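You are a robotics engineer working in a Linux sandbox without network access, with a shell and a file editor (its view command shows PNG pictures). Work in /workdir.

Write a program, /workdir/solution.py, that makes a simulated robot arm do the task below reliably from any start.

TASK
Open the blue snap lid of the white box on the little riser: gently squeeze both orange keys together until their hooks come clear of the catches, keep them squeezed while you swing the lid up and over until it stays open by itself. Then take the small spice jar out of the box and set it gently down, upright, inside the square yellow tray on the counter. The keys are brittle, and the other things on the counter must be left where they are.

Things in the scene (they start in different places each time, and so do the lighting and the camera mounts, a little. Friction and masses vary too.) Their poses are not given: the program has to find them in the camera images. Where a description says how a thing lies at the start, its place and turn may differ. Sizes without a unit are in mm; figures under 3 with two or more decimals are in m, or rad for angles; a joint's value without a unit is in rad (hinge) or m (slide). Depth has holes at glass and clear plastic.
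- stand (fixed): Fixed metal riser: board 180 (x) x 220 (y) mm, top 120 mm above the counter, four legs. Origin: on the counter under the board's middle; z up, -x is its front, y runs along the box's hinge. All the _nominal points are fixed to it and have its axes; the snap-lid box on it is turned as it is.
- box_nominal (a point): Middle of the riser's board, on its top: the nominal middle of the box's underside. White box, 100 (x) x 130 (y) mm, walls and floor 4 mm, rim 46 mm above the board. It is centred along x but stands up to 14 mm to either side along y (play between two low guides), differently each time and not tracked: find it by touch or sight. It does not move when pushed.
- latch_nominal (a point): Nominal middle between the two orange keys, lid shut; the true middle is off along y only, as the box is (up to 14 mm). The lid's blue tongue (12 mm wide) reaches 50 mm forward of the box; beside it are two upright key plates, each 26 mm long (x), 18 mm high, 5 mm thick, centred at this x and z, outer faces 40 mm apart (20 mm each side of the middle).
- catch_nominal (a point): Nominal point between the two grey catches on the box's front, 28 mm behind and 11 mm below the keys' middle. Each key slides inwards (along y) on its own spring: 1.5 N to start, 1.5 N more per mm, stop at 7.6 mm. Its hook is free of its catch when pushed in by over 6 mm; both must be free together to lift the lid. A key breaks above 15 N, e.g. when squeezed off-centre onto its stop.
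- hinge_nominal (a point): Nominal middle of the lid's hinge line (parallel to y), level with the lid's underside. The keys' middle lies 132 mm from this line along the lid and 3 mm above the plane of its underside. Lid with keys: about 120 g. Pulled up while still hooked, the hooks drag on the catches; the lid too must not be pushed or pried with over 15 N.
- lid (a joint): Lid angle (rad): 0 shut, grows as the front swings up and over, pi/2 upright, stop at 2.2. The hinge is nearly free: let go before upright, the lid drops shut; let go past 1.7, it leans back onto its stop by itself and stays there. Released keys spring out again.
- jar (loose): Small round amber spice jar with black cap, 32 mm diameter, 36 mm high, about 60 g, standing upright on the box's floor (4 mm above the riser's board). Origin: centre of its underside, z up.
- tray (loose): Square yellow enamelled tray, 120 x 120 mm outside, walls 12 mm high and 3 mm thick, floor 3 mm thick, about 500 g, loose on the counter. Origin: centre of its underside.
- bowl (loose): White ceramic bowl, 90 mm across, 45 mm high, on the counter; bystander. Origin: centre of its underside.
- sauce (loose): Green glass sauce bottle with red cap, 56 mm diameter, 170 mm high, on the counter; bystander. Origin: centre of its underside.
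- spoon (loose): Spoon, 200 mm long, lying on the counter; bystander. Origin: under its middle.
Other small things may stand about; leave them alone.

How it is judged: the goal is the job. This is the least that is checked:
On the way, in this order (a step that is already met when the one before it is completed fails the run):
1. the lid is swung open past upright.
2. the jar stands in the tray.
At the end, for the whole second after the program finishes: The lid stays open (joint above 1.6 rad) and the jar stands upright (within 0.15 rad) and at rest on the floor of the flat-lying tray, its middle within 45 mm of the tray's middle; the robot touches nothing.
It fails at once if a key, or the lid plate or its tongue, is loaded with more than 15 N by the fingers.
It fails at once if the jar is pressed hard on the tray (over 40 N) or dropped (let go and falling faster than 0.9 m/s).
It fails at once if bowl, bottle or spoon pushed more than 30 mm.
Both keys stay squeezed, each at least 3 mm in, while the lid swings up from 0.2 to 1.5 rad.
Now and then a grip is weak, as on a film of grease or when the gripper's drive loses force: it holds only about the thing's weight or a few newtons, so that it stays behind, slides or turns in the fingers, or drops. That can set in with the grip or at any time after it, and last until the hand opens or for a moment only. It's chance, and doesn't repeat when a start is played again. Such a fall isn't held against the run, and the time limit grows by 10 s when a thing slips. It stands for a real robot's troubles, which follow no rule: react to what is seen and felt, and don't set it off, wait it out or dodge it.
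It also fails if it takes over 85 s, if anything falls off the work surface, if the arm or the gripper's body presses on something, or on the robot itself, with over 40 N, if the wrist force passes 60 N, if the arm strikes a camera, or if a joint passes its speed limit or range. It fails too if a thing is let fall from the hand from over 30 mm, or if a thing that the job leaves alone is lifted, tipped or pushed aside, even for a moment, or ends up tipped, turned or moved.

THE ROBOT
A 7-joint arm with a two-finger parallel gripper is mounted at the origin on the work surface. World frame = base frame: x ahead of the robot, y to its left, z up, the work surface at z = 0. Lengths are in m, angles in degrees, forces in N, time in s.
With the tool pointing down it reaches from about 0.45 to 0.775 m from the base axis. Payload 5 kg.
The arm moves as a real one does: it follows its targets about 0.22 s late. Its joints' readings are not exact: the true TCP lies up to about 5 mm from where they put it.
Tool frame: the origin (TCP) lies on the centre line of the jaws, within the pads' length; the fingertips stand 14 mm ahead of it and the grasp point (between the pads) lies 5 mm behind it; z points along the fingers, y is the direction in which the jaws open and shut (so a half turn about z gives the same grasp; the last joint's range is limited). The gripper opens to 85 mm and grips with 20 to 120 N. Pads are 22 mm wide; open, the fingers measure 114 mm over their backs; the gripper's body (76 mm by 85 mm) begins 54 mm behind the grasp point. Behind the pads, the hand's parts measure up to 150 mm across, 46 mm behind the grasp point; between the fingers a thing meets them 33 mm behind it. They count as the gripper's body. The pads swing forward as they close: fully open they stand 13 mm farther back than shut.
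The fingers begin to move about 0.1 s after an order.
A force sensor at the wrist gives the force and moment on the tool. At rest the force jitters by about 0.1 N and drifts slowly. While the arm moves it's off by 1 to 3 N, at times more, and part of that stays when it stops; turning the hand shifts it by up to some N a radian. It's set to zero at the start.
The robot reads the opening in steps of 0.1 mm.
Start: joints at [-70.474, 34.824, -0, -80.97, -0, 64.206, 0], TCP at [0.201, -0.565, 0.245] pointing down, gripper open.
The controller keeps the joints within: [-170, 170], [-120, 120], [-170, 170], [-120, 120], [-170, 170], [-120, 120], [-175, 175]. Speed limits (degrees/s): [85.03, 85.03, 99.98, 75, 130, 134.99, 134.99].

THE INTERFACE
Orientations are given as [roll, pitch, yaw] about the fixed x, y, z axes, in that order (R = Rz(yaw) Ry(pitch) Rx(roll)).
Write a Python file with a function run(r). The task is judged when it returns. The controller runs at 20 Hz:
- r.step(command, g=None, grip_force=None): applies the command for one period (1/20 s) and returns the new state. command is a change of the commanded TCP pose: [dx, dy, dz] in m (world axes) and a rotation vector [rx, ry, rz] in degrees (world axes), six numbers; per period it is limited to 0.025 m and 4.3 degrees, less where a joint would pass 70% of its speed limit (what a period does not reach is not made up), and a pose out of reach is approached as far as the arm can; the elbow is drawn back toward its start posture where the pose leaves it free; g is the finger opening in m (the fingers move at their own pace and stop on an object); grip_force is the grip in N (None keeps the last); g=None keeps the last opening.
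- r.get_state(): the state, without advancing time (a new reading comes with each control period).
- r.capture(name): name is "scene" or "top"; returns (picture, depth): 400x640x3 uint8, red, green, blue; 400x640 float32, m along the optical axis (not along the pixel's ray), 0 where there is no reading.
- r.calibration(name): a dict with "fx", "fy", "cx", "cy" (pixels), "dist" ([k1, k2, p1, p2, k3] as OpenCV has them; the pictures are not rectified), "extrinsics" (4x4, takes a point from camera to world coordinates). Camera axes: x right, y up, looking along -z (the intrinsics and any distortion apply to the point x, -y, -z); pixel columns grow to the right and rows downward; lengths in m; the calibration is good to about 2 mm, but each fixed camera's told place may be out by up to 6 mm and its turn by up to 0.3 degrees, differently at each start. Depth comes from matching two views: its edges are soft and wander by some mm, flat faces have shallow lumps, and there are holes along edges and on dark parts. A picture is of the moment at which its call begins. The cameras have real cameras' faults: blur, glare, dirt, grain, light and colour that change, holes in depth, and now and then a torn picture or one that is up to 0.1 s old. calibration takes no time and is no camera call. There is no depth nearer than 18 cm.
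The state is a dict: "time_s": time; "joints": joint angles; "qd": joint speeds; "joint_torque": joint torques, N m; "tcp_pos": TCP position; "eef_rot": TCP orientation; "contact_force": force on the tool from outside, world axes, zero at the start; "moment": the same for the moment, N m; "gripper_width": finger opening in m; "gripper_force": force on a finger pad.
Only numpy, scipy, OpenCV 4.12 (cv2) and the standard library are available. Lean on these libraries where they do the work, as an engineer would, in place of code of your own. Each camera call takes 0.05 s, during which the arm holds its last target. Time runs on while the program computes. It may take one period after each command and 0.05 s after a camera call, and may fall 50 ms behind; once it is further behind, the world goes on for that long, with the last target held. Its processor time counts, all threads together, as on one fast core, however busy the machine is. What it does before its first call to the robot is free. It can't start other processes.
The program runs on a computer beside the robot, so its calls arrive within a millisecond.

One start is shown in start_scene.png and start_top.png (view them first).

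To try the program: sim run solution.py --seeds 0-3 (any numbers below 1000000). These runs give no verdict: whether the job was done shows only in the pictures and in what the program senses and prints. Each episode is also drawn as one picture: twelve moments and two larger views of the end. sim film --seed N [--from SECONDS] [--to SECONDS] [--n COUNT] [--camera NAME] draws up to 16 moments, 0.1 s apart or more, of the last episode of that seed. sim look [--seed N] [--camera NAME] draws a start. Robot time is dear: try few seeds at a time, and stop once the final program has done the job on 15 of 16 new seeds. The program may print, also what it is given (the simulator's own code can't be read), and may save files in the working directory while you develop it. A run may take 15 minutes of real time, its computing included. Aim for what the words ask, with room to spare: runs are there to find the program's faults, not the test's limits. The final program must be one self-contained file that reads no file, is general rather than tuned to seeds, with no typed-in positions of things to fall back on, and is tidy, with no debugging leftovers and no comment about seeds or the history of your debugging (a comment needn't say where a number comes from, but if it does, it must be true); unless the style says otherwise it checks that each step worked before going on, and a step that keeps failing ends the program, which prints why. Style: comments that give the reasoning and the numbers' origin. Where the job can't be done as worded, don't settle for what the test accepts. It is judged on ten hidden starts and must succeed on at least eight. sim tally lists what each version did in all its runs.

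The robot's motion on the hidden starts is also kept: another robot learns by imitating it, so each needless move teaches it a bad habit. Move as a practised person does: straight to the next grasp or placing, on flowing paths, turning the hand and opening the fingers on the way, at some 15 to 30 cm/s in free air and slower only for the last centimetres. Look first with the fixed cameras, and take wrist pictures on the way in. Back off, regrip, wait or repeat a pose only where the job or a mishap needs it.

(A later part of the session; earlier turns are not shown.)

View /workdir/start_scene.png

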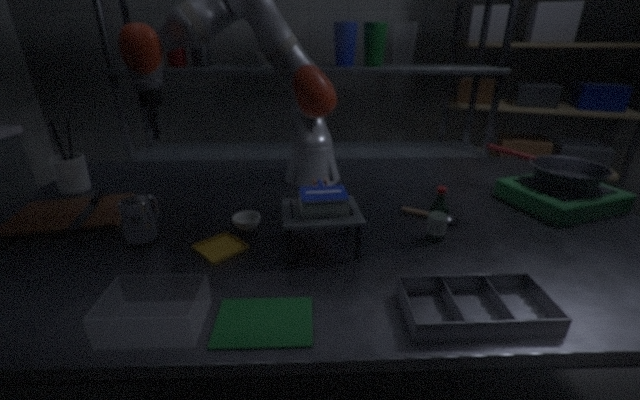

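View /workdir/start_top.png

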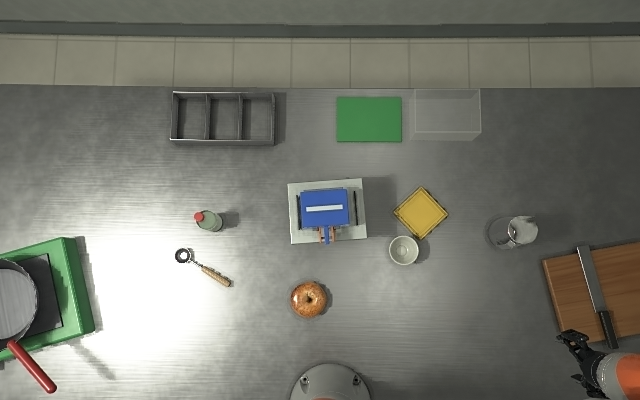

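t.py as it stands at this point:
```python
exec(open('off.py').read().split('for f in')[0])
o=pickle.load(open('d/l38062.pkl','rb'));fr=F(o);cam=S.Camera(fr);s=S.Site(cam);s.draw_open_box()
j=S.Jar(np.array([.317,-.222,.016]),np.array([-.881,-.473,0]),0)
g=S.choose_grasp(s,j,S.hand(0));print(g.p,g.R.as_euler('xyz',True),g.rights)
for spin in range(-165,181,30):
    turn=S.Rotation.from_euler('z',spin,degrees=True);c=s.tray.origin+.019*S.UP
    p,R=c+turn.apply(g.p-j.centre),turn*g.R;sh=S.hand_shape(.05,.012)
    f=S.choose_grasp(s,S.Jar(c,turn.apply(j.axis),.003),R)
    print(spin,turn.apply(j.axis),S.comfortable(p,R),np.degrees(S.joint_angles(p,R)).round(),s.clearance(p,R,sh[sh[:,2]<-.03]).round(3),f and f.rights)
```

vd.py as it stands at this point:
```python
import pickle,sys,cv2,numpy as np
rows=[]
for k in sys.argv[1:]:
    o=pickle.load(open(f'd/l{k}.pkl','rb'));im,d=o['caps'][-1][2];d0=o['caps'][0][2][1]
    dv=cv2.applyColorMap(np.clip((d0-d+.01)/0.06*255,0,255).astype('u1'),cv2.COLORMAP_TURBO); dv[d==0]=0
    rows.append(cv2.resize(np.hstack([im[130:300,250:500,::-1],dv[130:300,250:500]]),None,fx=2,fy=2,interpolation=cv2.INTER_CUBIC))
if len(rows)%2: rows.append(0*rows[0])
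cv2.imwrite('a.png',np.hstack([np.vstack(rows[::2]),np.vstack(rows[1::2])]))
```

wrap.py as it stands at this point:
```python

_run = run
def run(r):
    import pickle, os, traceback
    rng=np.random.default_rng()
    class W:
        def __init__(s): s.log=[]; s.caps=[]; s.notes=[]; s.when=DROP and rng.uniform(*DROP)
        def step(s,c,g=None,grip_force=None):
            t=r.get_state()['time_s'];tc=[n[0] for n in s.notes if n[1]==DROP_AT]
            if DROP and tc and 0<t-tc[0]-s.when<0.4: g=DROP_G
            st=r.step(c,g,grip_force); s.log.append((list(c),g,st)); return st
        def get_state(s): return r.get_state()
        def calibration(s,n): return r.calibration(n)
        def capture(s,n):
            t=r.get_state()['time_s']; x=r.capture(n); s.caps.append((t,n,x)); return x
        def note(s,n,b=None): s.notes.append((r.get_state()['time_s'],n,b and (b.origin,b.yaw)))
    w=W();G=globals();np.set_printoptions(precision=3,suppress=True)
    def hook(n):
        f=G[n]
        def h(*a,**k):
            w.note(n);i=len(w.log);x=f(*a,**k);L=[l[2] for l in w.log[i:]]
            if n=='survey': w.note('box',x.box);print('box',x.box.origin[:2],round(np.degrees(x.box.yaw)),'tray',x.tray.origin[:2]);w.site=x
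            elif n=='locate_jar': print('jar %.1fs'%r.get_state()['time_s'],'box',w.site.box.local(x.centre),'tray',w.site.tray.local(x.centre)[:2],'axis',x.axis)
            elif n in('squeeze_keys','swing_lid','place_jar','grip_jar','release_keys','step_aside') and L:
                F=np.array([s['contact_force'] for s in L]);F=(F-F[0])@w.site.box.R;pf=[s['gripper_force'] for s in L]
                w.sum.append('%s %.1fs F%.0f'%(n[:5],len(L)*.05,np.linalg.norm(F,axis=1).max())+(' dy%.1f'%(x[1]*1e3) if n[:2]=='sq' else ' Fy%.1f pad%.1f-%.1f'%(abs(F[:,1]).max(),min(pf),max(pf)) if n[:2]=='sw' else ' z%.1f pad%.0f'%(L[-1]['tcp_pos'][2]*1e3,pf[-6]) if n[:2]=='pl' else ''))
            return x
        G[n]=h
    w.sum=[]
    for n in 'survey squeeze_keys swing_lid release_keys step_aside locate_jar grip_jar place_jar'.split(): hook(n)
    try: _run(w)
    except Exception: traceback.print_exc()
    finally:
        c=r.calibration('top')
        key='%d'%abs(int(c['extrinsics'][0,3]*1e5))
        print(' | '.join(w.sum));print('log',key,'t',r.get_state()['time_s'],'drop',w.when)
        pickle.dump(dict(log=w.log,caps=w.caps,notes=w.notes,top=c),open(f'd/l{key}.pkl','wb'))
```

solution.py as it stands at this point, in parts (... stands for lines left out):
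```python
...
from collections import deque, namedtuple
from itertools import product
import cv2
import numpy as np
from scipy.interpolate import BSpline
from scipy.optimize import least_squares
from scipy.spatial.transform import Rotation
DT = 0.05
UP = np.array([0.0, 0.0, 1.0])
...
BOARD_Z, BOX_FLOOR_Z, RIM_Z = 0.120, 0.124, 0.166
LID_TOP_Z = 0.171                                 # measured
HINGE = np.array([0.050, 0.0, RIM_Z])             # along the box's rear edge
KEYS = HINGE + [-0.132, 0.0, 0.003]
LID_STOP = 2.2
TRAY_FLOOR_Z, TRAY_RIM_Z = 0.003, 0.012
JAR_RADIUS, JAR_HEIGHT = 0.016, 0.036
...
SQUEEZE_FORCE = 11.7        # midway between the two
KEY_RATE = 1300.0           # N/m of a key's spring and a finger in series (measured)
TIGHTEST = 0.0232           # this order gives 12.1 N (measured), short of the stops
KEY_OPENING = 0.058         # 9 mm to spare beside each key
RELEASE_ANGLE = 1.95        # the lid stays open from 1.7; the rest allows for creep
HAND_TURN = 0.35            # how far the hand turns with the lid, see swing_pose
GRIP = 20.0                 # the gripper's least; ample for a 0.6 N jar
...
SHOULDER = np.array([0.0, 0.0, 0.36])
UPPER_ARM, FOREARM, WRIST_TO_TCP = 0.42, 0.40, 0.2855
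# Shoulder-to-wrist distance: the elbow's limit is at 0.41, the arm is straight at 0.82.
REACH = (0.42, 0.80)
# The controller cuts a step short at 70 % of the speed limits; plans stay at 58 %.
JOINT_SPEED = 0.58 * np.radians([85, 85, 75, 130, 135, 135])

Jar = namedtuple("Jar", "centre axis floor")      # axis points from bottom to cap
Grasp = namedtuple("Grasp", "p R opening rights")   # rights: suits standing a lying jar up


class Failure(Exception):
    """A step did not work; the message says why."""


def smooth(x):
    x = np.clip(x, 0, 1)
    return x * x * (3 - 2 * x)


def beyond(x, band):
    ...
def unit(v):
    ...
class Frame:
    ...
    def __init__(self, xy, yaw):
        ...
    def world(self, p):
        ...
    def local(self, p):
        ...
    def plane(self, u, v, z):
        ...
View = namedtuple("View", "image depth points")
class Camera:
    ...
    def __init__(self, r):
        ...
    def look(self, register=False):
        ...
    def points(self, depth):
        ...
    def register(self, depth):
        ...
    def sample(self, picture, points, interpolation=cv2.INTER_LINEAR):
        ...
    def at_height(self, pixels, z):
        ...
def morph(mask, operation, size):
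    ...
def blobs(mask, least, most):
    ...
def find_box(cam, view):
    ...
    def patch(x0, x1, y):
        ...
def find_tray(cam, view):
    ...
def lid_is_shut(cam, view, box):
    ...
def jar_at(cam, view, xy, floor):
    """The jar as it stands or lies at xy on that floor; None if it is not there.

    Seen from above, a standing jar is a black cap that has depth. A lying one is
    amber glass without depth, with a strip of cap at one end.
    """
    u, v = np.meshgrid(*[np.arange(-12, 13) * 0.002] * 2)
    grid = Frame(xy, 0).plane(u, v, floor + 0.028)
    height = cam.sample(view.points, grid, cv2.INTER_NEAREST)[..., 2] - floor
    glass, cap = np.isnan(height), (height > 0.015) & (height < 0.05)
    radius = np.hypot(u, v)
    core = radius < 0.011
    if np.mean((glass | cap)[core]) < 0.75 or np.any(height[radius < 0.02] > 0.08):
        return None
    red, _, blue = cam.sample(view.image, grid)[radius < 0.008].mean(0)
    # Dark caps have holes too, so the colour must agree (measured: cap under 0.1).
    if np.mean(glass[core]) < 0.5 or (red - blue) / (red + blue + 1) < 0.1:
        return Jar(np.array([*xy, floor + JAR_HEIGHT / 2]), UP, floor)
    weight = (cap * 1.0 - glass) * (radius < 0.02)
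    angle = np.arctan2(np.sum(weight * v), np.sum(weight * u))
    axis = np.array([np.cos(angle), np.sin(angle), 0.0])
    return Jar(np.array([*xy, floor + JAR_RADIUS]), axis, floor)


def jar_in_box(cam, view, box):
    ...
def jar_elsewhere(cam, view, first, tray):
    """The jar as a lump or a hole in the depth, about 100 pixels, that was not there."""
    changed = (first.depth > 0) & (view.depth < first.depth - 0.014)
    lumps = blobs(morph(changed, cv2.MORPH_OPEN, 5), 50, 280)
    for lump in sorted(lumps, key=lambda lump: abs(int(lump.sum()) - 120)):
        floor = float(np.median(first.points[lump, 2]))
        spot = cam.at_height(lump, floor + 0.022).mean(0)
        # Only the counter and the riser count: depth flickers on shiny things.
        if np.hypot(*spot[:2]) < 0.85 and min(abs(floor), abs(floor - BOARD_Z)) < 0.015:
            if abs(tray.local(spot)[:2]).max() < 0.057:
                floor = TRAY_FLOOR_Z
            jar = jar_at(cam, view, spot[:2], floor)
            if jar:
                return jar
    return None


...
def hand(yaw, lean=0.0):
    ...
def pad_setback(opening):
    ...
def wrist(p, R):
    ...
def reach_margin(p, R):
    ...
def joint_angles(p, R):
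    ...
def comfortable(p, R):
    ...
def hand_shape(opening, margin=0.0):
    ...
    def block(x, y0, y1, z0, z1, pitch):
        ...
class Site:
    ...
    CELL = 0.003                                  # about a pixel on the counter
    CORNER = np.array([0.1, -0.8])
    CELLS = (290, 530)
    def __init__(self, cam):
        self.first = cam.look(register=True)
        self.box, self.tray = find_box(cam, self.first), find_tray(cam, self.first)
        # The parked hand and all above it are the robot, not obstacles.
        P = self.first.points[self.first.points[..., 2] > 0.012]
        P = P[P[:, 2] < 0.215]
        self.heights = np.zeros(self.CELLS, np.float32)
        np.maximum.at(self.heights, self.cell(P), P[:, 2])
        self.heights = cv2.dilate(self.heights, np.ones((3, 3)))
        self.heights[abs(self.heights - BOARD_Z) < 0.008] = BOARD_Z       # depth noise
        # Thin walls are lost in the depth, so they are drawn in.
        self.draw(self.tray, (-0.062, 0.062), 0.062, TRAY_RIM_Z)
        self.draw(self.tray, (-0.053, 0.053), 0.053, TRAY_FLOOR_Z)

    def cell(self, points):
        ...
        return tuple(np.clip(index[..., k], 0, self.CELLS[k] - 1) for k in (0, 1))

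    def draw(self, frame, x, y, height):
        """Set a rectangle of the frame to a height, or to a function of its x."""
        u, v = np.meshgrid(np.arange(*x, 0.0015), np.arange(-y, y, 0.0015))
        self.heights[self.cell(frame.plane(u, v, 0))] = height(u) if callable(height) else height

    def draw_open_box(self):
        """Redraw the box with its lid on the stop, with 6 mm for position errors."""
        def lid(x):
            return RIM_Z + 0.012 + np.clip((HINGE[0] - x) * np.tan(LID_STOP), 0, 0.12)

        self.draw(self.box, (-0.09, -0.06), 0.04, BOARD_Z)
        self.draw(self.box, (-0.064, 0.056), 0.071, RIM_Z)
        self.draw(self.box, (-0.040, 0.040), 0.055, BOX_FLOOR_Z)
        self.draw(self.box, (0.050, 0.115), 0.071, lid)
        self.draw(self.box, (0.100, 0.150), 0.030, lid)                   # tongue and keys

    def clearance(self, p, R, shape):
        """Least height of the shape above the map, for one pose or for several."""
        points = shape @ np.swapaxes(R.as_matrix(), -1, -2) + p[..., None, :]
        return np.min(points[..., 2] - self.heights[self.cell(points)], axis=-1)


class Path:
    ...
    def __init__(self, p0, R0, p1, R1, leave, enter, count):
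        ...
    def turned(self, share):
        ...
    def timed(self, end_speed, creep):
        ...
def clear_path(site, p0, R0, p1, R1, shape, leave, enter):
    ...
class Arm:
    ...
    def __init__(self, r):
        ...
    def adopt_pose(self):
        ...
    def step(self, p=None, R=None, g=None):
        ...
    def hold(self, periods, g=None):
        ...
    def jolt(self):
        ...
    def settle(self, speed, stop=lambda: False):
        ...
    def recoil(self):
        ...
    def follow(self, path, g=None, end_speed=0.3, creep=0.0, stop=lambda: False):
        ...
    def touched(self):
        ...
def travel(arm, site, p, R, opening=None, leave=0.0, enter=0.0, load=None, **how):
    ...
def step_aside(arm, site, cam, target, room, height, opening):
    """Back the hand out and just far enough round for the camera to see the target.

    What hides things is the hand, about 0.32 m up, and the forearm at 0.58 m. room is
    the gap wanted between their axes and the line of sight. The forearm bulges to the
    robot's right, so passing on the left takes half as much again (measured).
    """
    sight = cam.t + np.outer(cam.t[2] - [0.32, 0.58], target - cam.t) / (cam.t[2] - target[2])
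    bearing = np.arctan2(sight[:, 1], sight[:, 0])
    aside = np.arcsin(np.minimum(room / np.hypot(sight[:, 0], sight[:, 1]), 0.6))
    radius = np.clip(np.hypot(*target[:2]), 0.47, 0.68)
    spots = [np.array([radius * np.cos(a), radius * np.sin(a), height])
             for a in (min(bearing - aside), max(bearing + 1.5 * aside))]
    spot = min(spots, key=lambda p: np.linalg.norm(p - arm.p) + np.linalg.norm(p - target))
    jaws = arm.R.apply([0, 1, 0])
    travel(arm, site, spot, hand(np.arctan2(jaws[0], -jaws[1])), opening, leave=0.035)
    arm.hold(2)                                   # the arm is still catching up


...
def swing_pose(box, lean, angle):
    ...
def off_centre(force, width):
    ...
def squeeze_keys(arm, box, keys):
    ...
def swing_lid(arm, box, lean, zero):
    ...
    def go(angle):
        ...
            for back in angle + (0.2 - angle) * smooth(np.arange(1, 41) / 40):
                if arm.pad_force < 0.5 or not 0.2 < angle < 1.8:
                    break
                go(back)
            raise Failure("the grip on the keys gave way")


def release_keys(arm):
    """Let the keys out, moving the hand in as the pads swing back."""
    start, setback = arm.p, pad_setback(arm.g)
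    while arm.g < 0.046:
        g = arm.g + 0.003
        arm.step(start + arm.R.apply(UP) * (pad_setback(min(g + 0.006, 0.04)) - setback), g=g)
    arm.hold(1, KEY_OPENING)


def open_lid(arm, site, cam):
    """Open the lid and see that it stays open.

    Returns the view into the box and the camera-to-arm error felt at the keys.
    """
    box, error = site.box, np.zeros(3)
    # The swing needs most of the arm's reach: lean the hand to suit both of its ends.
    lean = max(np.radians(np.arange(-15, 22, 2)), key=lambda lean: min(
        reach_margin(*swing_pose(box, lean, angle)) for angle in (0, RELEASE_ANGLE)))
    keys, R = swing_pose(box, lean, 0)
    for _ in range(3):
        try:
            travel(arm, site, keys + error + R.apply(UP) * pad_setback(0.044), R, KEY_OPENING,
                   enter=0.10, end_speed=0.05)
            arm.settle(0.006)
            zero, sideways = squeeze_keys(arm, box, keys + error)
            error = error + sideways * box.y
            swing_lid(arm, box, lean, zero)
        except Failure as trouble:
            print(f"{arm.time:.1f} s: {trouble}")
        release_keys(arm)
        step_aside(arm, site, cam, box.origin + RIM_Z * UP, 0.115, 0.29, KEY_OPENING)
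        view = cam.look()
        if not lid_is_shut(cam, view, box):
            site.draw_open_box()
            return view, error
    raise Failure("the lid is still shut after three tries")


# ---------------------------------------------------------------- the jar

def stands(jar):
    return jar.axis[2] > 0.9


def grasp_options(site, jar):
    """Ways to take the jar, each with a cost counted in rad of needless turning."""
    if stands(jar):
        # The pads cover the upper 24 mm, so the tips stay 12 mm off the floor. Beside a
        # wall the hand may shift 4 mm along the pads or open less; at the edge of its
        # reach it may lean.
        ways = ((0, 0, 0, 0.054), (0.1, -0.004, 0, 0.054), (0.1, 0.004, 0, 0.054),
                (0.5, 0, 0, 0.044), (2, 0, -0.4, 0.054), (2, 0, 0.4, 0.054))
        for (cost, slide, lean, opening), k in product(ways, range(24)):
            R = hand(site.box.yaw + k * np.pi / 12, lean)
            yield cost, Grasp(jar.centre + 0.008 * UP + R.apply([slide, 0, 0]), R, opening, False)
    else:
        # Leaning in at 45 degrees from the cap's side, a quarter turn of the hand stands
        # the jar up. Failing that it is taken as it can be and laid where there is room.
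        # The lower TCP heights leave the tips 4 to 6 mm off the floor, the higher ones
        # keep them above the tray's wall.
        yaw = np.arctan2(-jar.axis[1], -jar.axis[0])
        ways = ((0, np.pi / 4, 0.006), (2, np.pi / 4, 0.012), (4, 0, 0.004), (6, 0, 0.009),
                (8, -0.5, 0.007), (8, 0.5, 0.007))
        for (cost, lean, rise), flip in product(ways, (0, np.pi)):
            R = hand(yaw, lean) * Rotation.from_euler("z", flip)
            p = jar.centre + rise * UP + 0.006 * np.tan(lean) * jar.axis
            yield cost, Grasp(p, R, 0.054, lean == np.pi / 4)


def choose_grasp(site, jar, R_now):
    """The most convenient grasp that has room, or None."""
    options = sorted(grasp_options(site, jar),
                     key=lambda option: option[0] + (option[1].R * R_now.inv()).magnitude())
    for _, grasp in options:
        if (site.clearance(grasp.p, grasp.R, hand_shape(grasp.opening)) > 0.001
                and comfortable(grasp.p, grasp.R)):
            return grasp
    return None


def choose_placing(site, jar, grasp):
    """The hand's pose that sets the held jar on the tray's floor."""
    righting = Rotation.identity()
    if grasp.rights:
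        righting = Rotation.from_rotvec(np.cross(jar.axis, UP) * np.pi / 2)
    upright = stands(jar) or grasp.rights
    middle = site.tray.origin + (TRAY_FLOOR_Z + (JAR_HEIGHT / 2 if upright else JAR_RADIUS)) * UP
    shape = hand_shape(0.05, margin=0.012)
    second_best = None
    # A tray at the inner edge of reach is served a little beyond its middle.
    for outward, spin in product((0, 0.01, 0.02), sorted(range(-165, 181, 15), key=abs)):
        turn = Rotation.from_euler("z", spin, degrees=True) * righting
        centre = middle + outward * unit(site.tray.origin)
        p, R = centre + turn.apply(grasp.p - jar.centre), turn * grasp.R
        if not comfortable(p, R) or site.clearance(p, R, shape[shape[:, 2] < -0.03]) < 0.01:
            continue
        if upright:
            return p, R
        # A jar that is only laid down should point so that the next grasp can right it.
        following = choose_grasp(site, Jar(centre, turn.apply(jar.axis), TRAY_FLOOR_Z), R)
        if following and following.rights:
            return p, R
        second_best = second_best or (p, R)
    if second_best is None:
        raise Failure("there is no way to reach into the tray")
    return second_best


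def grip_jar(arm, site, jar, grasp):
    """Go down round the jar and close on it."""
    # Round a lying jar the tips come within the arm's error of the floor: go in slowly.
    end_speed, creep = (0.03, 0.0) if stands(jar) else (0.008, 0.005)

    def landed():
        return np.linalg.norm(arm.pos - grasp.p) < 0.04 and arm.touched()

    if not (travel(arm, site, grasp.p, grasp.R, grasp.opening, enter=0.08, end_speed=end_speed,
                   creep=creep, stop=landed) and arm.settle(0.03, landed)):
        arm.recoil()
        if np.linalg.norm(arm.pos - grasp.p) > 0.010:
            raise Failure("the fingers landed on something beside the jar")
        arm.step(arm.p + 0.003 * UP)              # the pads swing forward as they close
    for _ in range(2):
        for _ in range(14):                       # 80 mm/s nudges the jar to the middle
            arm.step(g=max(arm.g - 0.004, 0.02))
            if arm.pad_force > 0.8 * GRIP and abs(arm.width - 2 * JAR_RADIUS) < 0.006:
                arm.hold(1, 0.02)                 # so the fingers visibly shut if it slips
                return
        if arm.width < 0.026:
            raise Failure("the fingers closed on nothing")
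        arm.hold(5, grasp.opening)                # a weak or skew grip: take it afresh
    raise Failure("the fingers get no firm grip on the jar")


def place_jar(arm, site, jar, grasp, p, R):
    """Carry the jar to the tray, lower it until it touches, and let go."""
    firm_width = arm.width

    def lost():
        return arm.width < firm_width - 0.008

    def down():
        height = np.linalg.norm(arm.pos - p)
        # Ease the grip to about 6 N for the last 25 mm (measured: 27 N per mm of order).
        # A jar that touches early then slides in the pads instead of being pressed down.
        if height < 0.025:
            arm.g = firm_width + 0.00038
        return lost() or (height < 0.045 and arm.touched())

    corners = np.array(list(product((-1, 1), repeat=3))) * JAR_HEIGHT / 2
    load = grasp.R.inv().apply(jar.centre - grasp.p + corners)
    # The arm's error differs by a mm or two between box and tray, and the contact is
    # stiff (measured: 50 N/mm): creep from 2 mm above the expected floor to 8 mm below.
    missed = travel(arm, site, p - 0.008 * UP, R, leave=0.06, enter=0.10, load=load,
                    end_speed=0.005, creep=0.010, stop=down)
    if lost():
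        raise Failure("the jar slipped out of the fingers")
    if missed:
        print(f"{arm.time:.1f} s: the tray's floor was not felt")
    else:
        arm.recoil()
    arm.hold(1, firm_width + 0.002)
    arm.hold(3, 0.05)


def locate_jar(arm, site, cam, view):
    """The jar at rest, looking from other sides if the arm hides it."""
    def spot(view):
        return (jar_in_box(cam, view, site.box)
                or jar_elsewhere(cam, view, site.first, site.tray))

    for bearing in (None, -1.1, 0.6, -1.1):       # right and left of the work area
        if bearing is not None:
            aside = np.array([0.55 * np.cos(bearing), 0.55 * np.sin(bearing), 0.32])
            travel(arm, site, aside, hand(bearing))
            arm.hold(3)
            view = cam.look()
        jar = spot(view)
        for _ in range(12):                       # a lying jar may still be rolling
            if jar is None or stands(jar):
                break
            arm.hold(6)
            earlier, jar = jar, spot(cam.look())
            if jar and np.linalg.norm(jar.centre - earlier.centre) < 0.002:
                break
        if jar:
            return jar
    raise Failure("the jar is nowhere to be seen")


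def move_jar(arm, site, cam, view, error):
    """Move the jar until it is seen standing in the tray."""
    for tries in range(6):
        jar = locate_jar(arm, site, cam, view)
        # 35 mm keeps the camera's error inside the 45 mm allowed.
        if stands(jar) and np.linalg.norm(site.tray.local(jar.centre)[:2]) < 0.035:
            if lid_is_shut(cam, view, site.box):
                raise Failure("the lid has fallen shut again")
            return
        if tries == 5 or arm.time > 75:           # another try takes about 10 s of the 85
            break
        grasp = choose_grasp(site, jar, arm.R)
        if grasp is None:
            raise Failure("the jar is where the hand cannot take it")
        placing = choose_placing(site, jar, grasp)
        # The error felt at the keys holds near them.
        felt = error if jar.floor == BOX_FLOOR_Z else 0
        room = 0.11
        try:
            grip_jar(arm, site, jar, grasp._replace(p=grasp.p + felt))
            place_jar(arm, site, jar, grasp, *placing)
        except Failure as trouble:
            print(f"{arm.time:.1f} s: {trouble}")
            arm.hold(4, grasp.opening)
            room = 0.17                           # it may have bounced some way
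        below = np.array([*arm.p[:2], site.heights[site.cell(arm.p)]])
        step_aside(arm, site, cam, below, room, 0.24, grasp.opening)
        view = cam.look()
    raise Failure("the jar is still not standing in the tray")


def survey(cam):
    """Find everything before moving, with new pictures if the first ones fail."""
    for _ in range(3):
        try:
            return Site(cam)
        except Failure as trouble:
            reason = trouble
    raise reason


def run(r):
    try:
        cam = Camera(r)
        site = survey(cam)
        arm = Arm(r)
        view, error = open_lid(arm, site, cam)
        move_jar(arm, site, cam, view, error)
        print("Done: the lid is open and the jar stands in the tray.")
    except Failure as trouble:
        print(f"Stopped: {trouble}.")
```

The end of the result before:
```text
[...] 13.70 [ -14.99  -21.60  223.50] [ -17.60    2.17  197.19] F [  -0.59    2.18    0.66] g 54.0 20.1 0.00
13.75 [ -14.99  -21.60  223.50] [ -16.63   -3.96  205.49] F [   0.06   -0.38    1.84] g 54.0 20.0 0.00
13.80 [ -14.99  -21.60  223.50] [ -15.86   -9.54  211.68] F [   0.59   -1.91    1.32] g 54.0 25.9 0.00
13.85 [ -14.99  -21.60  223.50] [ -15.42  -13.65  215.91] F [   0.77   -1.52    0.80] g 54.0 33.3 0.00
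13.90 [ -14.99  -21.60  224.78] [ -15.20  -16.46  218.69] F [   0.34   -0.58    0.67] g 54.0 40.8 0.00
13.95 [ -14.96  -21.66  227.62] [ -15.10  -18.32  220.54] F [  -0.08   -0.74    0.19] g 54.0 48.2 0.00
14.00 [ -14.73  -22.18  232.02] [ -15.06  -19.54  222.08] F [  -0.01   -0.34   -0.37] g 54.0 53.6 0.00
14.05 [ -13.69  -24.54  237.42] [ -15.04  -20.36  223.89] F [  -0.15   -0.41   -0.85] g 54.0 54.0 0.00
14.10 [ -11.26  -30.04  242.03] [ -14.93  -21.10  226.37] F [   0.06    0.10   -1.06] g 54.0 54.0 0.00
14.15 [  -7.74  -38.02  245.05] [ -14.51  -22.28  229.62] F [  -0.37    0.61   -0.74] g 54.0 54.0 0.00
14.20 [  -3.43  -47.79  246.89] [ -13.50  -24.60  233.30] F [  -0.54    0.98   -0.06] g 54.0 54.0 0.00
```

```bash
cd /workdir; cat > t.py <<'E'
exec(open('off.py').read().split('for f in')[0])
import cv2
o=pickle.load(open('d/l40473.pkl','rb'));fr=F(o);cam=S.Camera(fr);s=S.Site(cam);s.draw_open_box()
ims=[]
while fr.i<len(o['caps'])-2:
    v=cam.look();f=s.first
    ch=(f.depth>0)&(v.depth<f.depth-.014)
    for l in S.blobs(S.morph(ch,cv2.MORPH_OPEN,5),20,500):
        fl=np.median(f.points[l,2]);sp=cam.at_height(l,fl+.022).mean(0);print(o['caps'][fr.i][0],l.sum(),fl,sp,S.jar_at(cam,v,sp[:2],fl))
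    ims.append(np.hstack([v.image[...,::-1].astype('u1'),np.dstack([ch*255,(v.depth==0)*255,ch*0]).astype('u1')])[100:260])
cv2.imwrite('a.png',np.vstack(ims))
E
python3 t.py
```

View /workdir/a.png

```text
16.05 223 0.41282284 [ 0.129 -0.01   0.435] None
17.9 399 0.00085419085 [ 0.154 -0.685  0.023] None
```

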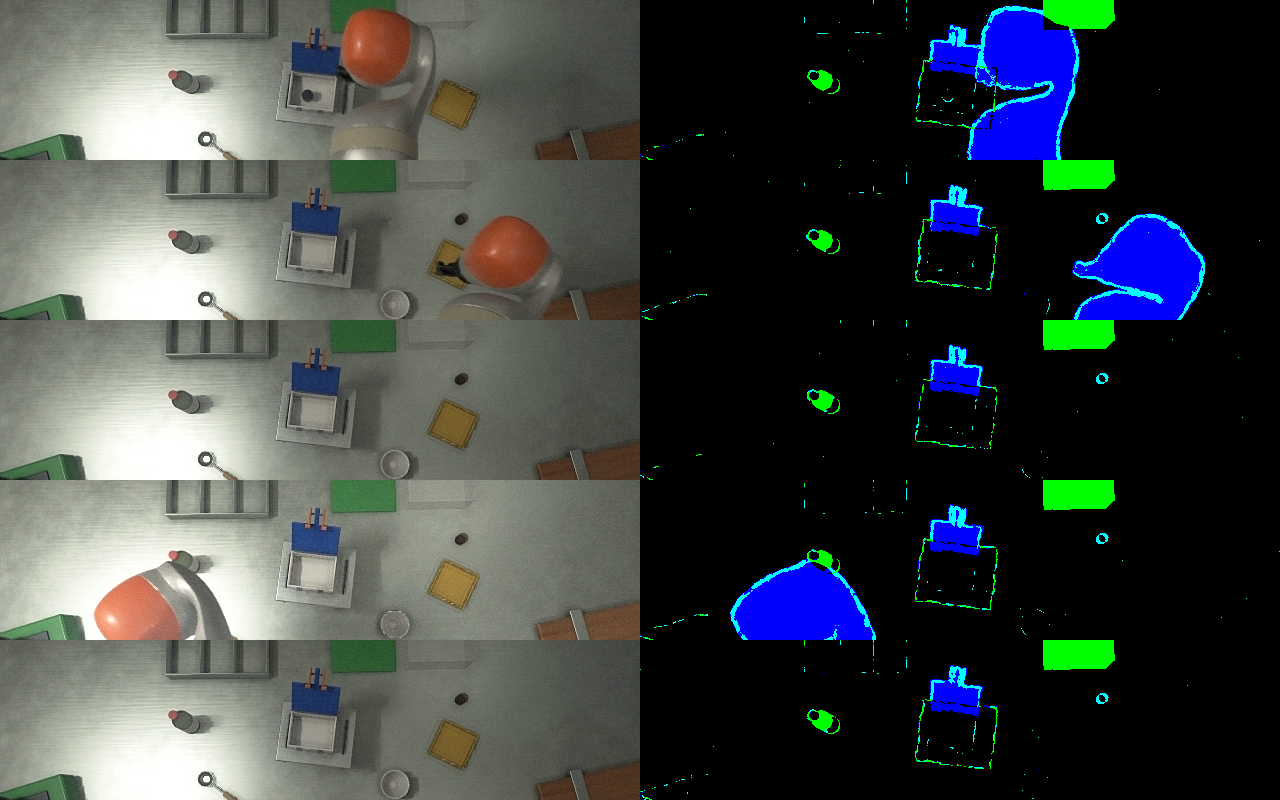

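```bash
cd /workdir; python3 - <<'E'
s=open('solution.py').read()
def rep(a,b):
    global s
    assert s.count(a)==1,a
    s=s.replace(a,b)
rep('''amber glass without depth, with a strip of cap at one end.
''','''amber glass without depth, with a strip of cap at one end. One that stands on its
    cap is a ring without depth round the inside of the cap.
''')
rep('''    if np.mean((glass | cap)[core]) < 0.75 or np.any(height[radius < 0.02] > 0.08):
        return None
''','''    if np.any(height[radius < 0.02] > 0.08):      # the arm is in the way
        return None
    if np.mean((glass | cap)[core]) < 0.75:
        if np.mean(glass[(radius > 0.012) & (radius < 0.018)]) < 0.45:
            return None
        return Jar(np.array([*xy, floor + JAR_HEIGHT / 2]), -UP, floor)
''')
rep('''    lumps = blobs(''','''    for inside in blobs(~morph(changed, cv2.MORPH_CLOSE, 3), 1, 90):      # fill rings
        changed |= morph(inside, cv2.MORPH_DILATE, 3)
    lumps = blobs(''')
rep("np.hypot(*spot[:2]) < 0.85","np.hypot(*spot[:2]) < 0.9")
rep('''        # Thin walls are lost''','''        # Clear things are large holes in the depth; 0.1 m is a guess at their height.
        for hole in blobs(morph(self.first.depth == 0, cv2.MORPH_OPEN, 9), 500, 10000):
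            for z in (0, 0.05, 0.1):
                np.maximum.at(self.heights, self.cell(cam.at_height(hole, z)), 0.1)
        # Thin walls are lost''')
rep('"p R opening rights")   # rights: suits standing a lying jar up','"p R opening tips")   # tips: the jar is to get a quarter turn')
a=s.index("def grasp_options");b=s.index("def choose_grasp")
s=s[:a]+'''def grasp_options(site, jar):
    """Ways to take the jar, each with a cost counted in rad of needless turning."""
    any_yaw = site.box.yaw + np.arange(24) * np.pi / 12

    def ways(cost, yaws, rise, lean=0.0, opening=0.054, tips=False):
        """rise is the TCP's height over the jar's middle. Beside a wall an upright
        hand may shift 4 mm along its pads."""
        for yaw, slide in product(yaws, (0,) if lean else (0, -0.004, 0.004)):
            R = hand(yaw, lean)
            p = jar.centre + rise * UP + hand(yaw).apply([slide - 0.006 * np.tan(lean), 0, 0])
            for flip in (R, R * Rotation.from_euler("z", np.pi))[:1 + bool(lean)]:
                yield cost + 25 * abs(slide), Grasp(p, flip, opening, tips)

    if stands(jar):
        # The pads cover the upper 24 mm, so the fingertips stay 12 mm off the floor.
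        yield from ways(0, any_yaw, 0.008)
        yield from ways(0.5, any_yaw, 0.008, opening=0.044)
        yield from ways(2, any_yaw[::2], 0.008, lean=0.4)         # at the edge of reach
    elif jar.axis[2] < -0.9:
        # On its cap it takes two quarter turns, each from leaning 45 degrees one way
        # to leaning 45 degrees the other way.
        yield from ways(0, any_yaw, 0.008, lean=np.pi / 4, tips=True)
        yield from ways(4, any_yaw, 0.008)
    else:
        # Lying, it takes one such turn, starting from the cap's side. Failing that it is
        # taken as it can be and laid where there is room. The lower rises leave the
        # fingertips 4 to 6 mm off the floor, the higher ones clear the tray's wall.
        yaw = np.arctan2(-jar.axis[1], -jar.axis[0])
        for cost, low, high in ((0, 0.006, 0.004), (2, 0.012, 0.009)):
            yield from ways(cost, [yaw], low, lean=np.pi / 4, tips=True)
            yield from ways(cost + 4, yaw + np.arange(4) * np.pi / 2, high)
            yield from ways(cost + 8, [yaw, yaw + np.pi], low, lean=0.5)
        yield from ways(12, any_yaw, 0.004, opening=0.058)        # 48 mm across corners


'''+s[b:]
rep('''        for cost, low, high in ((0, 0.006, 0.004), (2, 0.012, 0.009)):
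            yield from ways(cost, [yaw], low, lean=np.pi / 4, tips=True)
            yield from ways(cost + 4, yaw + np.arange(4) * np.pi / 2, high)
            yield from ways(cost + 8, [yaw, yaw + np.pi], low, lean=0.5)
''','''        for cost, rise in ((0, 0.004), (2, 0.009)):
            yield from ways(cost, [yaw], rise + 0.002, lean=np.pi / 4, tips=True)
            yield from ways(cost + 5, yaw + np.arange(4) * np.pi / 2, rise)
            yield from ways(cost + 8, [yaw, yaw + np.pi], rise + 0.002, lean=0.5)
''')
rep('''    righting = Rotation.identity()
    if grasp.rights:
        righting = Rotation.from_rotvec(np.cross(jar.axis, UP) * np.pi / 2)
    upright = stands(jar) or grasp.rights
    middle = site.tray.origin + (TRAY_FLOOR_Z + (JAR_HEIGHT / 2 if upright else JAR_RADIUS)) * UP
''','''    tip = Rotation.identity()
    if grasp.tips:
        tip = Rotation.from_rotvec(unit(np.cross(UP, grasp.R.apply(UP))) * np.pi / 2)
    cap_up = tip.apply(jar.axis)[2]
    half = JAR_HEIGHT / 2 if abs(cap_up) > 0.9 else JAR_RADIUS
    middle = site.tray.origin + (TRAY_FLOOR_Z + half) * UP
''')
rep("* righting","* tip")
rep("        if upright:\n","        if cap_up > 0.9:\n")
rep("following.rights","following.tips")
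rep("so that the next grasp can right it","so that the next grasp can tip it")
rep('''            if arm.pad_force > 0.8 * GRIP and abs(arm.width - 2 * JAR_RADIUS) < 0.006:
''','''            if arm.pad_force > 0.8 * GRIP and 0.026 < arm.width < widest:
''')
rep('''    for _ in range(2):
        for _ in range(14):''','''    widest = 0.038 if stands(jar) else 0.05
    for _ in range(2):
        for _ in range(14):''')
a=s.index("def place_jar");b=s.index("def locate_jar")
s=s[:a]+'''def place_jar(arm, site, jar, grasp, p, R):
    """Carry the jar to the tray, lower it until it touches, and let go."""
    firm_width = arm.width
    corners = np.array(list(product((-1, 1), repeat=3))) * JAR_HEIGHT / 2
    load = grasp.R.inv().apply(jar.centre - grasp.p + corners)

    def lost():
        return arm.width < firm_width - 0.008

    def weak_at_lift():
        near = np.linalg.norm(np.cross(arm.pos - grasp.p, grasp.R.apply(UP))) < 0.015
        return near and arm.g < firm_width and arm.pad_force < GRIP / 2

    def set_down(p, R, leave, enter, abort):
        """False if abort() ended the move on the way."""
        nearest = farthest = np.linalg.norm(arm.pos - p)

        def stop():
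            nonlocal nearest, farthest
            nearest = np.linalg.norm(arm.pos - p)
            farthest = max(farthest, nearest)
            if nearest > min(0.045, farthest - 0.005):        # not on the way down yet
                return lost() or abort()
            # Ease the grip to about 6 N for the last 25 mm (measured: 27 N per mm of
            # order). A jar that touches early then slides in the pads, not pressed down.
            if nearest < 0.025:
                arm.g = firm_width + 0.00038
            return lost() or arm.touched()

        # The arm's error differs by a mm or two from place to place, and the contact is
        # stiff (measured: 50 N/mm): creep from 2 mm above the floor to 8 mm below.
        missed = travel(arm, site, p - 0.008 * UP, R, leave=leave, enter=enter, load=load,
                        end_speed=0.005, creep=0.010, stop=stop)
        if lost():
            raise Failure("the jar slipped out of the fingers")
        if abort():
            return False
        if missed:
            print(f"{arm.time:.1f} s: the jar was not felt to touch down")
        else:
            arm.recoil()
        arm.hold(1, firm_width + 0.002)
        arm.hold(3, grasp.opening)
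        return True

    if not set_down(p, R, 0.06, 0.10, weak_at_lift):
        # A weak grip would not last the way; farther on, the tray is the place to go.
        print(f"{arm.time:.1f} s: the grip is weak, putting the jar back")
        set_down(grasp.p, grasp.R, 0, 0.02, lambda: False)


'''+s[b:]
rep('''        nearest = farthest = np.linalg.norm(arm.pos - p)

        def stop():
            nonlocal nearest, farthest
            nearest = np.linalg.norm(arm.pos - p)
            farthest = max(farthest, nearest)
            if nearest > min(0.045, farthest - 0.005):        # not on the way down yet
''','''        farthest = 0.0

        def stop():
            nonlocal farthest
            distance = np.linalg.norm(arm.pos - p)
            farthest = max(farthest, distance)
            if distance > min(0.045, farthest - 0.004):       # not on the way down yet
''')
rep("if nearest < 0.025","if distance < 0.025")
rep('''        felt = error if jar.floor == BOX_FLOOR_Z else 0
''','''        if jar.floor == BOX_FLOOR_Z:
            jar, grasp = jar._replace(centre=jar.centre + error), grasp._replace(p=grasp.p + error)
''')
rep("grasp._replace(p=grasp.p + felt))","grasp)")
rep("a lying jar may still","a fallen jar may still")
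open('solution.py','w').write(s)
E
cat > t.py <<'E'
exec(open('off.py').read().split('for f in')[0])
for k in '40473 38062 39539 38896 39200'.split():
  o=pickle.load(open(f'd/l{k}.pkl','rb'));fr=F(o);cam=S.Camera(fr);s=S.Site(cam);s.draw_open_box();print(k)
  while fr.i<len(o['caps'])-2:
    v=cam.look();t=time.process_time();j=S.jar_in_box(cam,v,s.box) or S.jar_elsewhere(cam,v,s.first,s.tray);t1=time.process_time()
    g=j and S.choose_grasp(s,j,S.hand(s.box.yaw));pl=g and S.choose_placing(s,j,g)
    print('    ',o['caps'][fr.i][0],j and (j.centre,j.axis),g and (g.p-j.centre,g.R.as_euler('xyz',True).round(),g.opening,g.tips),pl and pl[1].as_euler('xyz',True).round(),round(t1-t,3),round(time.process_time()-t1,3))
E
python3 t.py
```

```text
40473
     11.15 (array([0.585, 0.061, 0.142]), array([0., 0., 1.])) (array([0.   , 0.   , 0.008]), array([180.,   0.,  -8.]), 0.054, False) [180.   0.  -8.] 0.005 0.007
     16.05 (array([ 0.716, -0.429,  0.02 ]), array([-0., -0., -1.])) (array([-0.006,  0.001,  0.008]), array([180., -45.,  -8.]), 0.054, True) [180.  45.  37.] 0.01 0.01
     17.9 (array([ 0.716, -0.429,  0.02 ]), array([-0., -0., -1.])) (array([-0.006,  0.001,  0.008]), array([180., -45.,  -8.]), 0.054, True) [180.  45.  37.] 0.01 0.01
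     21.5 (array([ 0.716, -0.429,  0.02 ]), array([-0., -0., -1.])) (array([-0.006,  0.001,  0.008]), array([180., -45.,  -8.]), 0.054, True) [180.  45.  37.] 0.01 0.01
     25.1 (array([ 0.716, -0.429,  0.02 ]), array([-0., -0., -1.])) (array([-0.006,  0.001,  0.008]), array([180., -45.,  -8.]), 0.054, True) [180.  45.  37.] 0.01 0.01
38062
     11.35 (array([0.48 , 0.06 , 0.142]), array([0., 0., 1.])) (array([0.   , 0.   , 0.008]), array([180.,   0.,  -5.]), 0.054, False) [180.   0.  -5.] 0.005 0.007
     15.95 None None None 0.009 0.0
     17.7 (array([0.479, 0.069, 0.14 ]), array([-0.141,  0.99 ,  0.   ])) (array([ 0.004, -0.   ,  0.004]), array([180.,   0.,  -5.]), 0.058, False) [180.   0. -95.] 0.005 0.072
     18.15 (array([0.479, 0.069, 0.14 ]), array([-0.183,  0.983,  0.   ])) (array([ 0.004, -0.   ,  0.004]), array([180.,   0.,  -5.]), 0.058, False) [180.   0. -95.] 0.005 0.076
39539
     11.0 (array([0.629, 0.023, 0.142]), array([0., 0., 1.])) (array([0.   , 0.   , 0.008]), array([180.,   0., -18.]), 0.054, False) [180.   0. -18.] 0.005 0.007
     15.65 (array([0.675, 0.018, 0.14 ]), array([-0.335,  0.942,  0.   ])) (array([0.   , 0.   , 0.004]), array([180.,   0., -18.]), 0.058, False) [180.   0.  87.] 0.004 0.072
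     16.1 (array([0.675, 0.018, 0.14 ]), array([-0.32 ,  0.947,  0.   ])) (array([0.   , 0.   , 0.004]), array([180.,   0., -18.]), 0.058, False) [180.   0.  87.] 0.004 0.07
38896
     12.0 (array([0.421, 0.265, 0.142]), array([0., 0., 1.])) (array([0.   , 0.   , 0.008]), array([180.,   0., -12.]), 0.054, False) [180.   0. -12.] 0.005 0.007
     17.55 (array([ 0.488, -0.064,  0.015]), array([0.41 , 0.912, 0.   ])) (array([0.   , 0.   , 0.004]), array([180.,   0., -24.]), 0.054, False) [180.   0. -24.] 0.009 0.01
     18.0 (array([ 0.493, -0.065,  0.014]), array([0.455, 0.891, 0.   ])) (array([0.   , 0.   , 0.004]), array([180.,   0., -27.]), 0.054, False) [180.   0. -27.] 0.009 0.01
     18.45 (array([ 0.493, -0.066,  0.014]), array([0.4  , 0.916, 0.   ])) (array([0.   , 0.   , 0.004]), array([180.,   0., -24.]), 0.054, False) [180.   0. -24.] 0.009 0.01
     27.1 (array([ 0.639, -0.278,  0.019]), array([0.465, 0.885, 0.   ])) (array([0.003, 0.005, 0.006]), array([-180.,   45.,   62.]), 0.054, True) [-180.  -45.   62.] 0.009 0.005
     27.55 (array([ 0.639, -0.279,  0.019]), array([0.483, 0.876, 0.   ])) (array([0.003, 0.005, 0.006]), array([-180.,   45.,   61.]), 0.054, True) [180. -45.  61.] 0.009 0.005
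     32.6 (array([ 0.639, -0.279,  0.019]), array([0.514, 0.857, 0.   ])) (array([0.003, 0.005, 0.006]), array([-180.,   45.,   59.]), 0.054, True) [180. -45.  59.] 0.009 0.005
     33.05 (array([ 0.639, -0.279,  0.019]), array([0.528, 0.849, 0.   ])) (array([0.003, 0.005, 0.006]), array([-180.,   45.,   58.]), 0.054, True) [180. -45.  58.] 0.01 0.005
     40.5 (array([ 0.635, -0.288,  0.021]), array([0., 0., 1.])) (array([0.   , 0.   , 0.008]), array([180.,   0., -12.]), 0.054, False) [180.   0. -12.] 0.009 0.007
39200
     11.2 (array([0.633, 0.108, 0.142]), array([0., 0., 1.])) (array([0.   , 0.   , 0.008]), array([180.,   0., -36.]), 0.054, False) [180.   0. -36.] 0.005 0.007
     15.9 (array([0.639, 0.116, 0.142]), array([0., 0., 1.])) (array([0.   , 0.   , 0.008]), array([180.,   0., -36.]), 0.054, False) [180.   0. -36.] 0.004 0.007
     24.25 (array([ 0.506, -0.277,  0.021]), array([0., 0., 1.])) (array([0.   , 0.   , 0.008]), array([180.,   0., -36.]), 0.054, False) [180.   0. -36.] 0.011 0.008
```

```bash
cd /workdir; python3 - <<'E'
s=open('solution.py').read()
def rep(a,b):
    global s
    assert s.count(a)==1,a
    s=s.replace(a,b)
a=s.index("    def draw_open_box");b=s.index("    def clearance")
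s=s[:a]+'''    def draw_leaning_lid(self):
        """Add the lid as it leans on its stop, with 6 mm all round for errors."""
        def top(x):
            return RIM_Z + 0.012 + np.clip((HINGE[0] - x) * np.tan(LID_STOP), 0, 0.12)

        self.draw(self.box, (0.050, 0.115), 0.071, top)
        self.draw(self.box, (0.100, 0.150), 0.030, top)                   # tongue and keys

    def draw_open_box(self):
        """Replace the shut lid and its keys by the walls, 6 mm thicker on each side."""
        self.draw(self.box, (-0.09, -0.06), 0.04, BOARD_Z)
        self.draw(self.box, (-0.064, 0.050), 0.071, RIM_Z)                # with the catches
        self.draw(self.box, (-0.040, 0.040), 0.055, BOX_FLOOR_Z)

'''+s[b:]
rep('''        release_keys(arm)
''','''        release_keys(arm)
        site.draw_leaning_lid()
''')
rep('''        missed = travel(arm, site, p - 0.008 * UP, R, leave=leave, enter=enter, load=load,
                        end_speed=0.005, creep=0.010, stop=stop)
''','''        missed = retry(lambda: travel(arm, site, p - 0.008 * UP, R, None, leave, enter, load,
                                      end_speed=0.005, creep=0.010, stop=stop))
''')
rep('''            print(f"{arm.time:.1f} s: {trouble}")
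            arm.hold(4, grasp.opening)
''','''            if arm.pad_force > 1:                 # still holding it: do not let it fall
                raise
            print(f"{arm.time:.1f} s: {trouble}")
            arm.hold(4, grasp.opening)
''')
a=s.index("def survey");b=s.index("def run(")
s=s[:a]+s[b:]
rep("site = survey(cam)","site = retry(lambda: Site(cam))")
rep('''def smooth(x):''','''def retry(action, tries=3):
    """The result of the first try that works; the last try's Failure is passed on."""
    for _ in range(tries - 1):
        try:
            return action()
        except Failure as trouble:
            print(f"Trying again: {trouble}")
    return action()


def smooth(x):''')
rep('''    travel(arm, site, spot, hand(np.arctan2(jaws[0], -jaws[1])), opening, leave=0.035)
''','''    R = hand(np.arctan2(jaws[0], -jaws[1]))
    retry(lambda: travel(arm, site, spot, R, opening, leave=0.035))
''')
open('solution.py','w').write(s)
w=open('wrap.py').read()
w=w.replace("n=='survey'","n=='Site'").replace("'survey squeeze","'Site squeeze");open('wrap.py','w').write(w)
E
sed -i 's/s.draw_open_box()/s.draw_leaning_lid();s.draw_open_box()/' off.py t.py
DROP="(0.35,1.0)" ./go 8,9,13,14,15 | tee out;  AT=swing_lid G=0.05 DROP="(0.8,2.2)" ./go 16,17
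```

```text
seed 8: ran (20.05 s, 0.05 s of it while the program computed)
  peaks (forces smoothed over 0.04 s; joint_speed as a share of its limit): {'wrist_N': 5.22, 'joint_speed': 0.57}
  printed:
    box [0.508 0.057] -5 tray [ 0.428 -0.159]
    jar 11.4s box [-0.028  0.001  0.142] tray [0.193 0.116] axis [0. 0. 1.]
    14.0 s: the grip is weak, putting the jar back
    14.4 s: the jar slipped out of the fingers
    jar 18.7s box [-0.028  0.013  0.14 ] tray [0.202 0.124] axis [-0.156  0.988  0.   ]
    Stopped: the jar is where the hand cannot take it.
    squee 1.9s F2 dy0.6 | swing 3.7s F4 Fy2.1 pad9.3-11.8 | relea 0.4s F2 | step_ 1.7s F2 | grip_ 2.1s F6 | step_ 1.2s F3
    log 38062 t 18.7 drop 0.37826819441949733
seed 9: ran (55.53 s, 0.12 s of it while the program computed)
  peaks (forces smoothed over 0.04 s; joint_speed as a share of its limit): {'wrist_N': 17.64, 'joint_speed': 0.58}
  printed:
    box [0.655 0.017] -18 tray [ 0.52  -0.163]
    jar 11.1s box [-0.027 -0.003  0.142] tray [ 0.215 -0.016] axis [0. 0. 1.]
    14.4 s: the jar slipped out of the fingers
    jar 16.4s box [-0.067 -0.254  0.019] tray [-0.04  -0.013] axis [ 0.696 -0.718  0.   ]
    25.9 s: the jar was not felt to touch down
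    jar 28.4s box [-0.09  -0.227  0.019] tray [-0.016  0.014] axis [0.722 0.691 0.   ]
    Trying again: the hand ran into something
    jar 37.5s box [-0.077 -0.214  0.019] tray [-0.001  0.003] axis [ 0.513 -0.858  0.   ]
    41.4 s: the grip is weak, putting the jar back
    jar 44.7s box [-0.069 -0.224  0.019] tray [-0.01  -0.007] axis [ 0.433 -0.901  0.   ]
    jar 54.2s box [-0.083 -0.218  0.021] tray [-0.006  0.008] axis [0. 0. 1.]
    Done: the lid is open and the jar stands in the tray.
    squee 1.9s F3 dy1.0 | swing 3.7s F5 Fy2.3 pad9.3-11.8 | relea 0.4s F2 | step_ 1.2s F2 | grip_ 2.1s F3 | step_ 1.2s F4 | grip_ 3.7s F7 | place 6.2s F12 z19.3 pad0 | step_ 1.7s F2 | grip_ 3.0s F6 | place 4.0s F14 z26.8 pad11 | step_ 1.5s F2 | grip_ 3.4s F2 | place 1.7s F11 z29.6 pad6 | step_ 1.6s F2 | grip_ 3.3s F2 | place 4.2s F10 z25.6 pad9 | step_ 1.8s F3
    log 39539 t 54.1583 drop 0.6253734536554361
seed 13: ran (26.75 s)
  peaks (forces smoothed over 0.04 s; joint_speed as a share of its limit): {'wrist_N': 4.68, 'joint_speed': 0.56}
  printed:
    box [0.596 0.048] -8 tray [ 0.572 -0.401]
    jar 11.2s box [-0.013  0.011  0.142] tray [0.417 0.199] axis [0. 0. 1.]
    13.8 s: the grip is weak, putting the jar back
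    14.3 s: the jar slipped out of the fingers
    Stopped: the jar is nowhere to be seen.
    squee 1.9s F3 dy-0.9 | swing 3.7s F4 Fy2.1 pad9.3-11.8 | relea 0.4s F2 | step_ 1.4s F2 | grip_ 2.1s F4 | step_ 1.2s F3
    log 40473 t 25.45 drop 0.38856724634852274
seed 14: ran (37.61 s, 0.06 s of it while the program computed)
  peaks (forces smoothed over 0.04 s; joint_speed as a share of its limit): {'wrist_N': 21.39, 'joint_speed': 0.62}
  printed:
    box [0.498 0.169] 33 tray [ 0.38  -0.259]
    jar 11.8s box [-0.02   0.002  0.142] tray [0.381 0.2  ] axis [0. 0. 1.]
    15.4 s: the jar slipped out of the fingers
    jar 17.4s box [-0.142 -0.275  0.017] tray [ 0.188 -0.033] axis [-0.753  0.658  0.   ]
    jar 27.3s box [-0.333 -0.291  0.019] tray [-0.     0.004] axis [0.122 0.993 0.   ]
    jar 36.3s box [-0.334 -0.298  0.021] tray [-0.003 -0.002] axis [0. 0. 1.]
    Done: the lid is open and the jar stands in the tray.
    squee 1.9s F4 dy-2.8 | swing 3.7s F4 Fy1.8 pad9.3-11.8 | relea 0.4s F2 | step_ 1.8s F2 | grip_ 2.1s F6 | step_ 1.2s F3 | grip_ 3.2s F5 | place 4.7s F17 z16.5 pad11 | step_ 1.3s F2 | grip_ 3.8s F4 | place 3.7s F5 z29.4 pad7 | step_ 1.5s F2
    log 40987 t 36.3083 drop 0.9383800011149543
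seed 15: ran (18.71 s, 0.06 s of it while the program computed)
  peaks (forces smoothed over 0.04 s; joint_speed as a share of its limit): {'wrist_N': 5.08, 'joint_speed': 0.56}
  printed:
    box [0.505 0.097] -33 tray [ 0.393 -0.243]
    jar 11.7s box [-0.02   0.01   0.142] tray [0.204 0.313] axis [0. 0. 1.]
    15.4 s: the jar slipped out of the fingers
    jar 17.4s box [-0.013 -0.227  0.018] tray [0.027 0.155] axis [0.877 0.481 0.   ]
    Stopped: the jar is where the hand cannot take it.
    squee 1.9s F3 dy0.9 | swing 3.7s F4 Fy2.5 pad9.3-11.7 | relea 0.4s F2 | step_ 1.7s F3 | grip_ 2.2s F6 | step_ 1.1s F3
    log 41034 t 17.35 drop 0.9263608082235606
seed 8 drawn, picture: /workdir/pics/film_34_8.png
seed 9 drawn, picture: /workdir/pics/film_34_9.png
seed 13 drawn, picture: /workdir/pics/film_34_13.png
seed 14 drawn, picture: /workdir/pics/film_34_14.png
seed 15 drawn, picture: /workdir/pics/film_34_15.png
5 run
seed 16: ran (26.3 s)
  peaks (forces smoothed over 0.04 s; joint_speed as a share of its limit): {'wrist_N': 22.22, 'joint_speed': 0.55}
  printed:
    box [0.487 0.199] 26 tray [ 0.591 -0.401]
    7.2 s: the grip on the keys gave way
    15.2 s: the lid is caught
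    23.2 s: the lid is caught
    Stopped: the lid is still shut after three tries.
    squee 1.9s F3 dy-0.9 | relea 0.4s F1 | step_ 1.2s F2 | squee 1.9s F1 dy-0.0 | relea 0.4s F23 | step_ 1.2s F3 | squee 1.9s F1 dy-0.1 | relea 0.4s F21 | step_ 1.2s F2
    log 36754 t 25.0 drop 1.1228996374950224
seed 17: ran (26.35 s)
  peaks (forces smoothed over 0.04 s; joint_speed as a share of its limit): {'wrist_N': 22.45, 'joint_speed': 0.54}
  printed:
    box [0.519 0.101] 8 tray [ 0.439 -0.227]
    7.6 s: the grip on the keys gave way
    15.4 s: the lid is caught
    23.4 s: the lid is caught
    Stopped: the lid is still shut after three tries.
    squee 1.9s F1 dy0.0 | relea 0.4s F2 | step_ 1.1s F2 | squee 1.9s F1 dy-0.1 | relea 0.4s F22 | step_ 1.2s F2 | squee 1.9s F1 dy-0.0 | relea 0.4s F23 | step_ 1.2s F2
    log 38491 t 25.05 drop 1.7909452034003945
seed 16 drawn, picture: /workdir/pics/film_36_16.png
seed 17 drawn, picture: /workdir/pics/film_36_17.png
2 run
```

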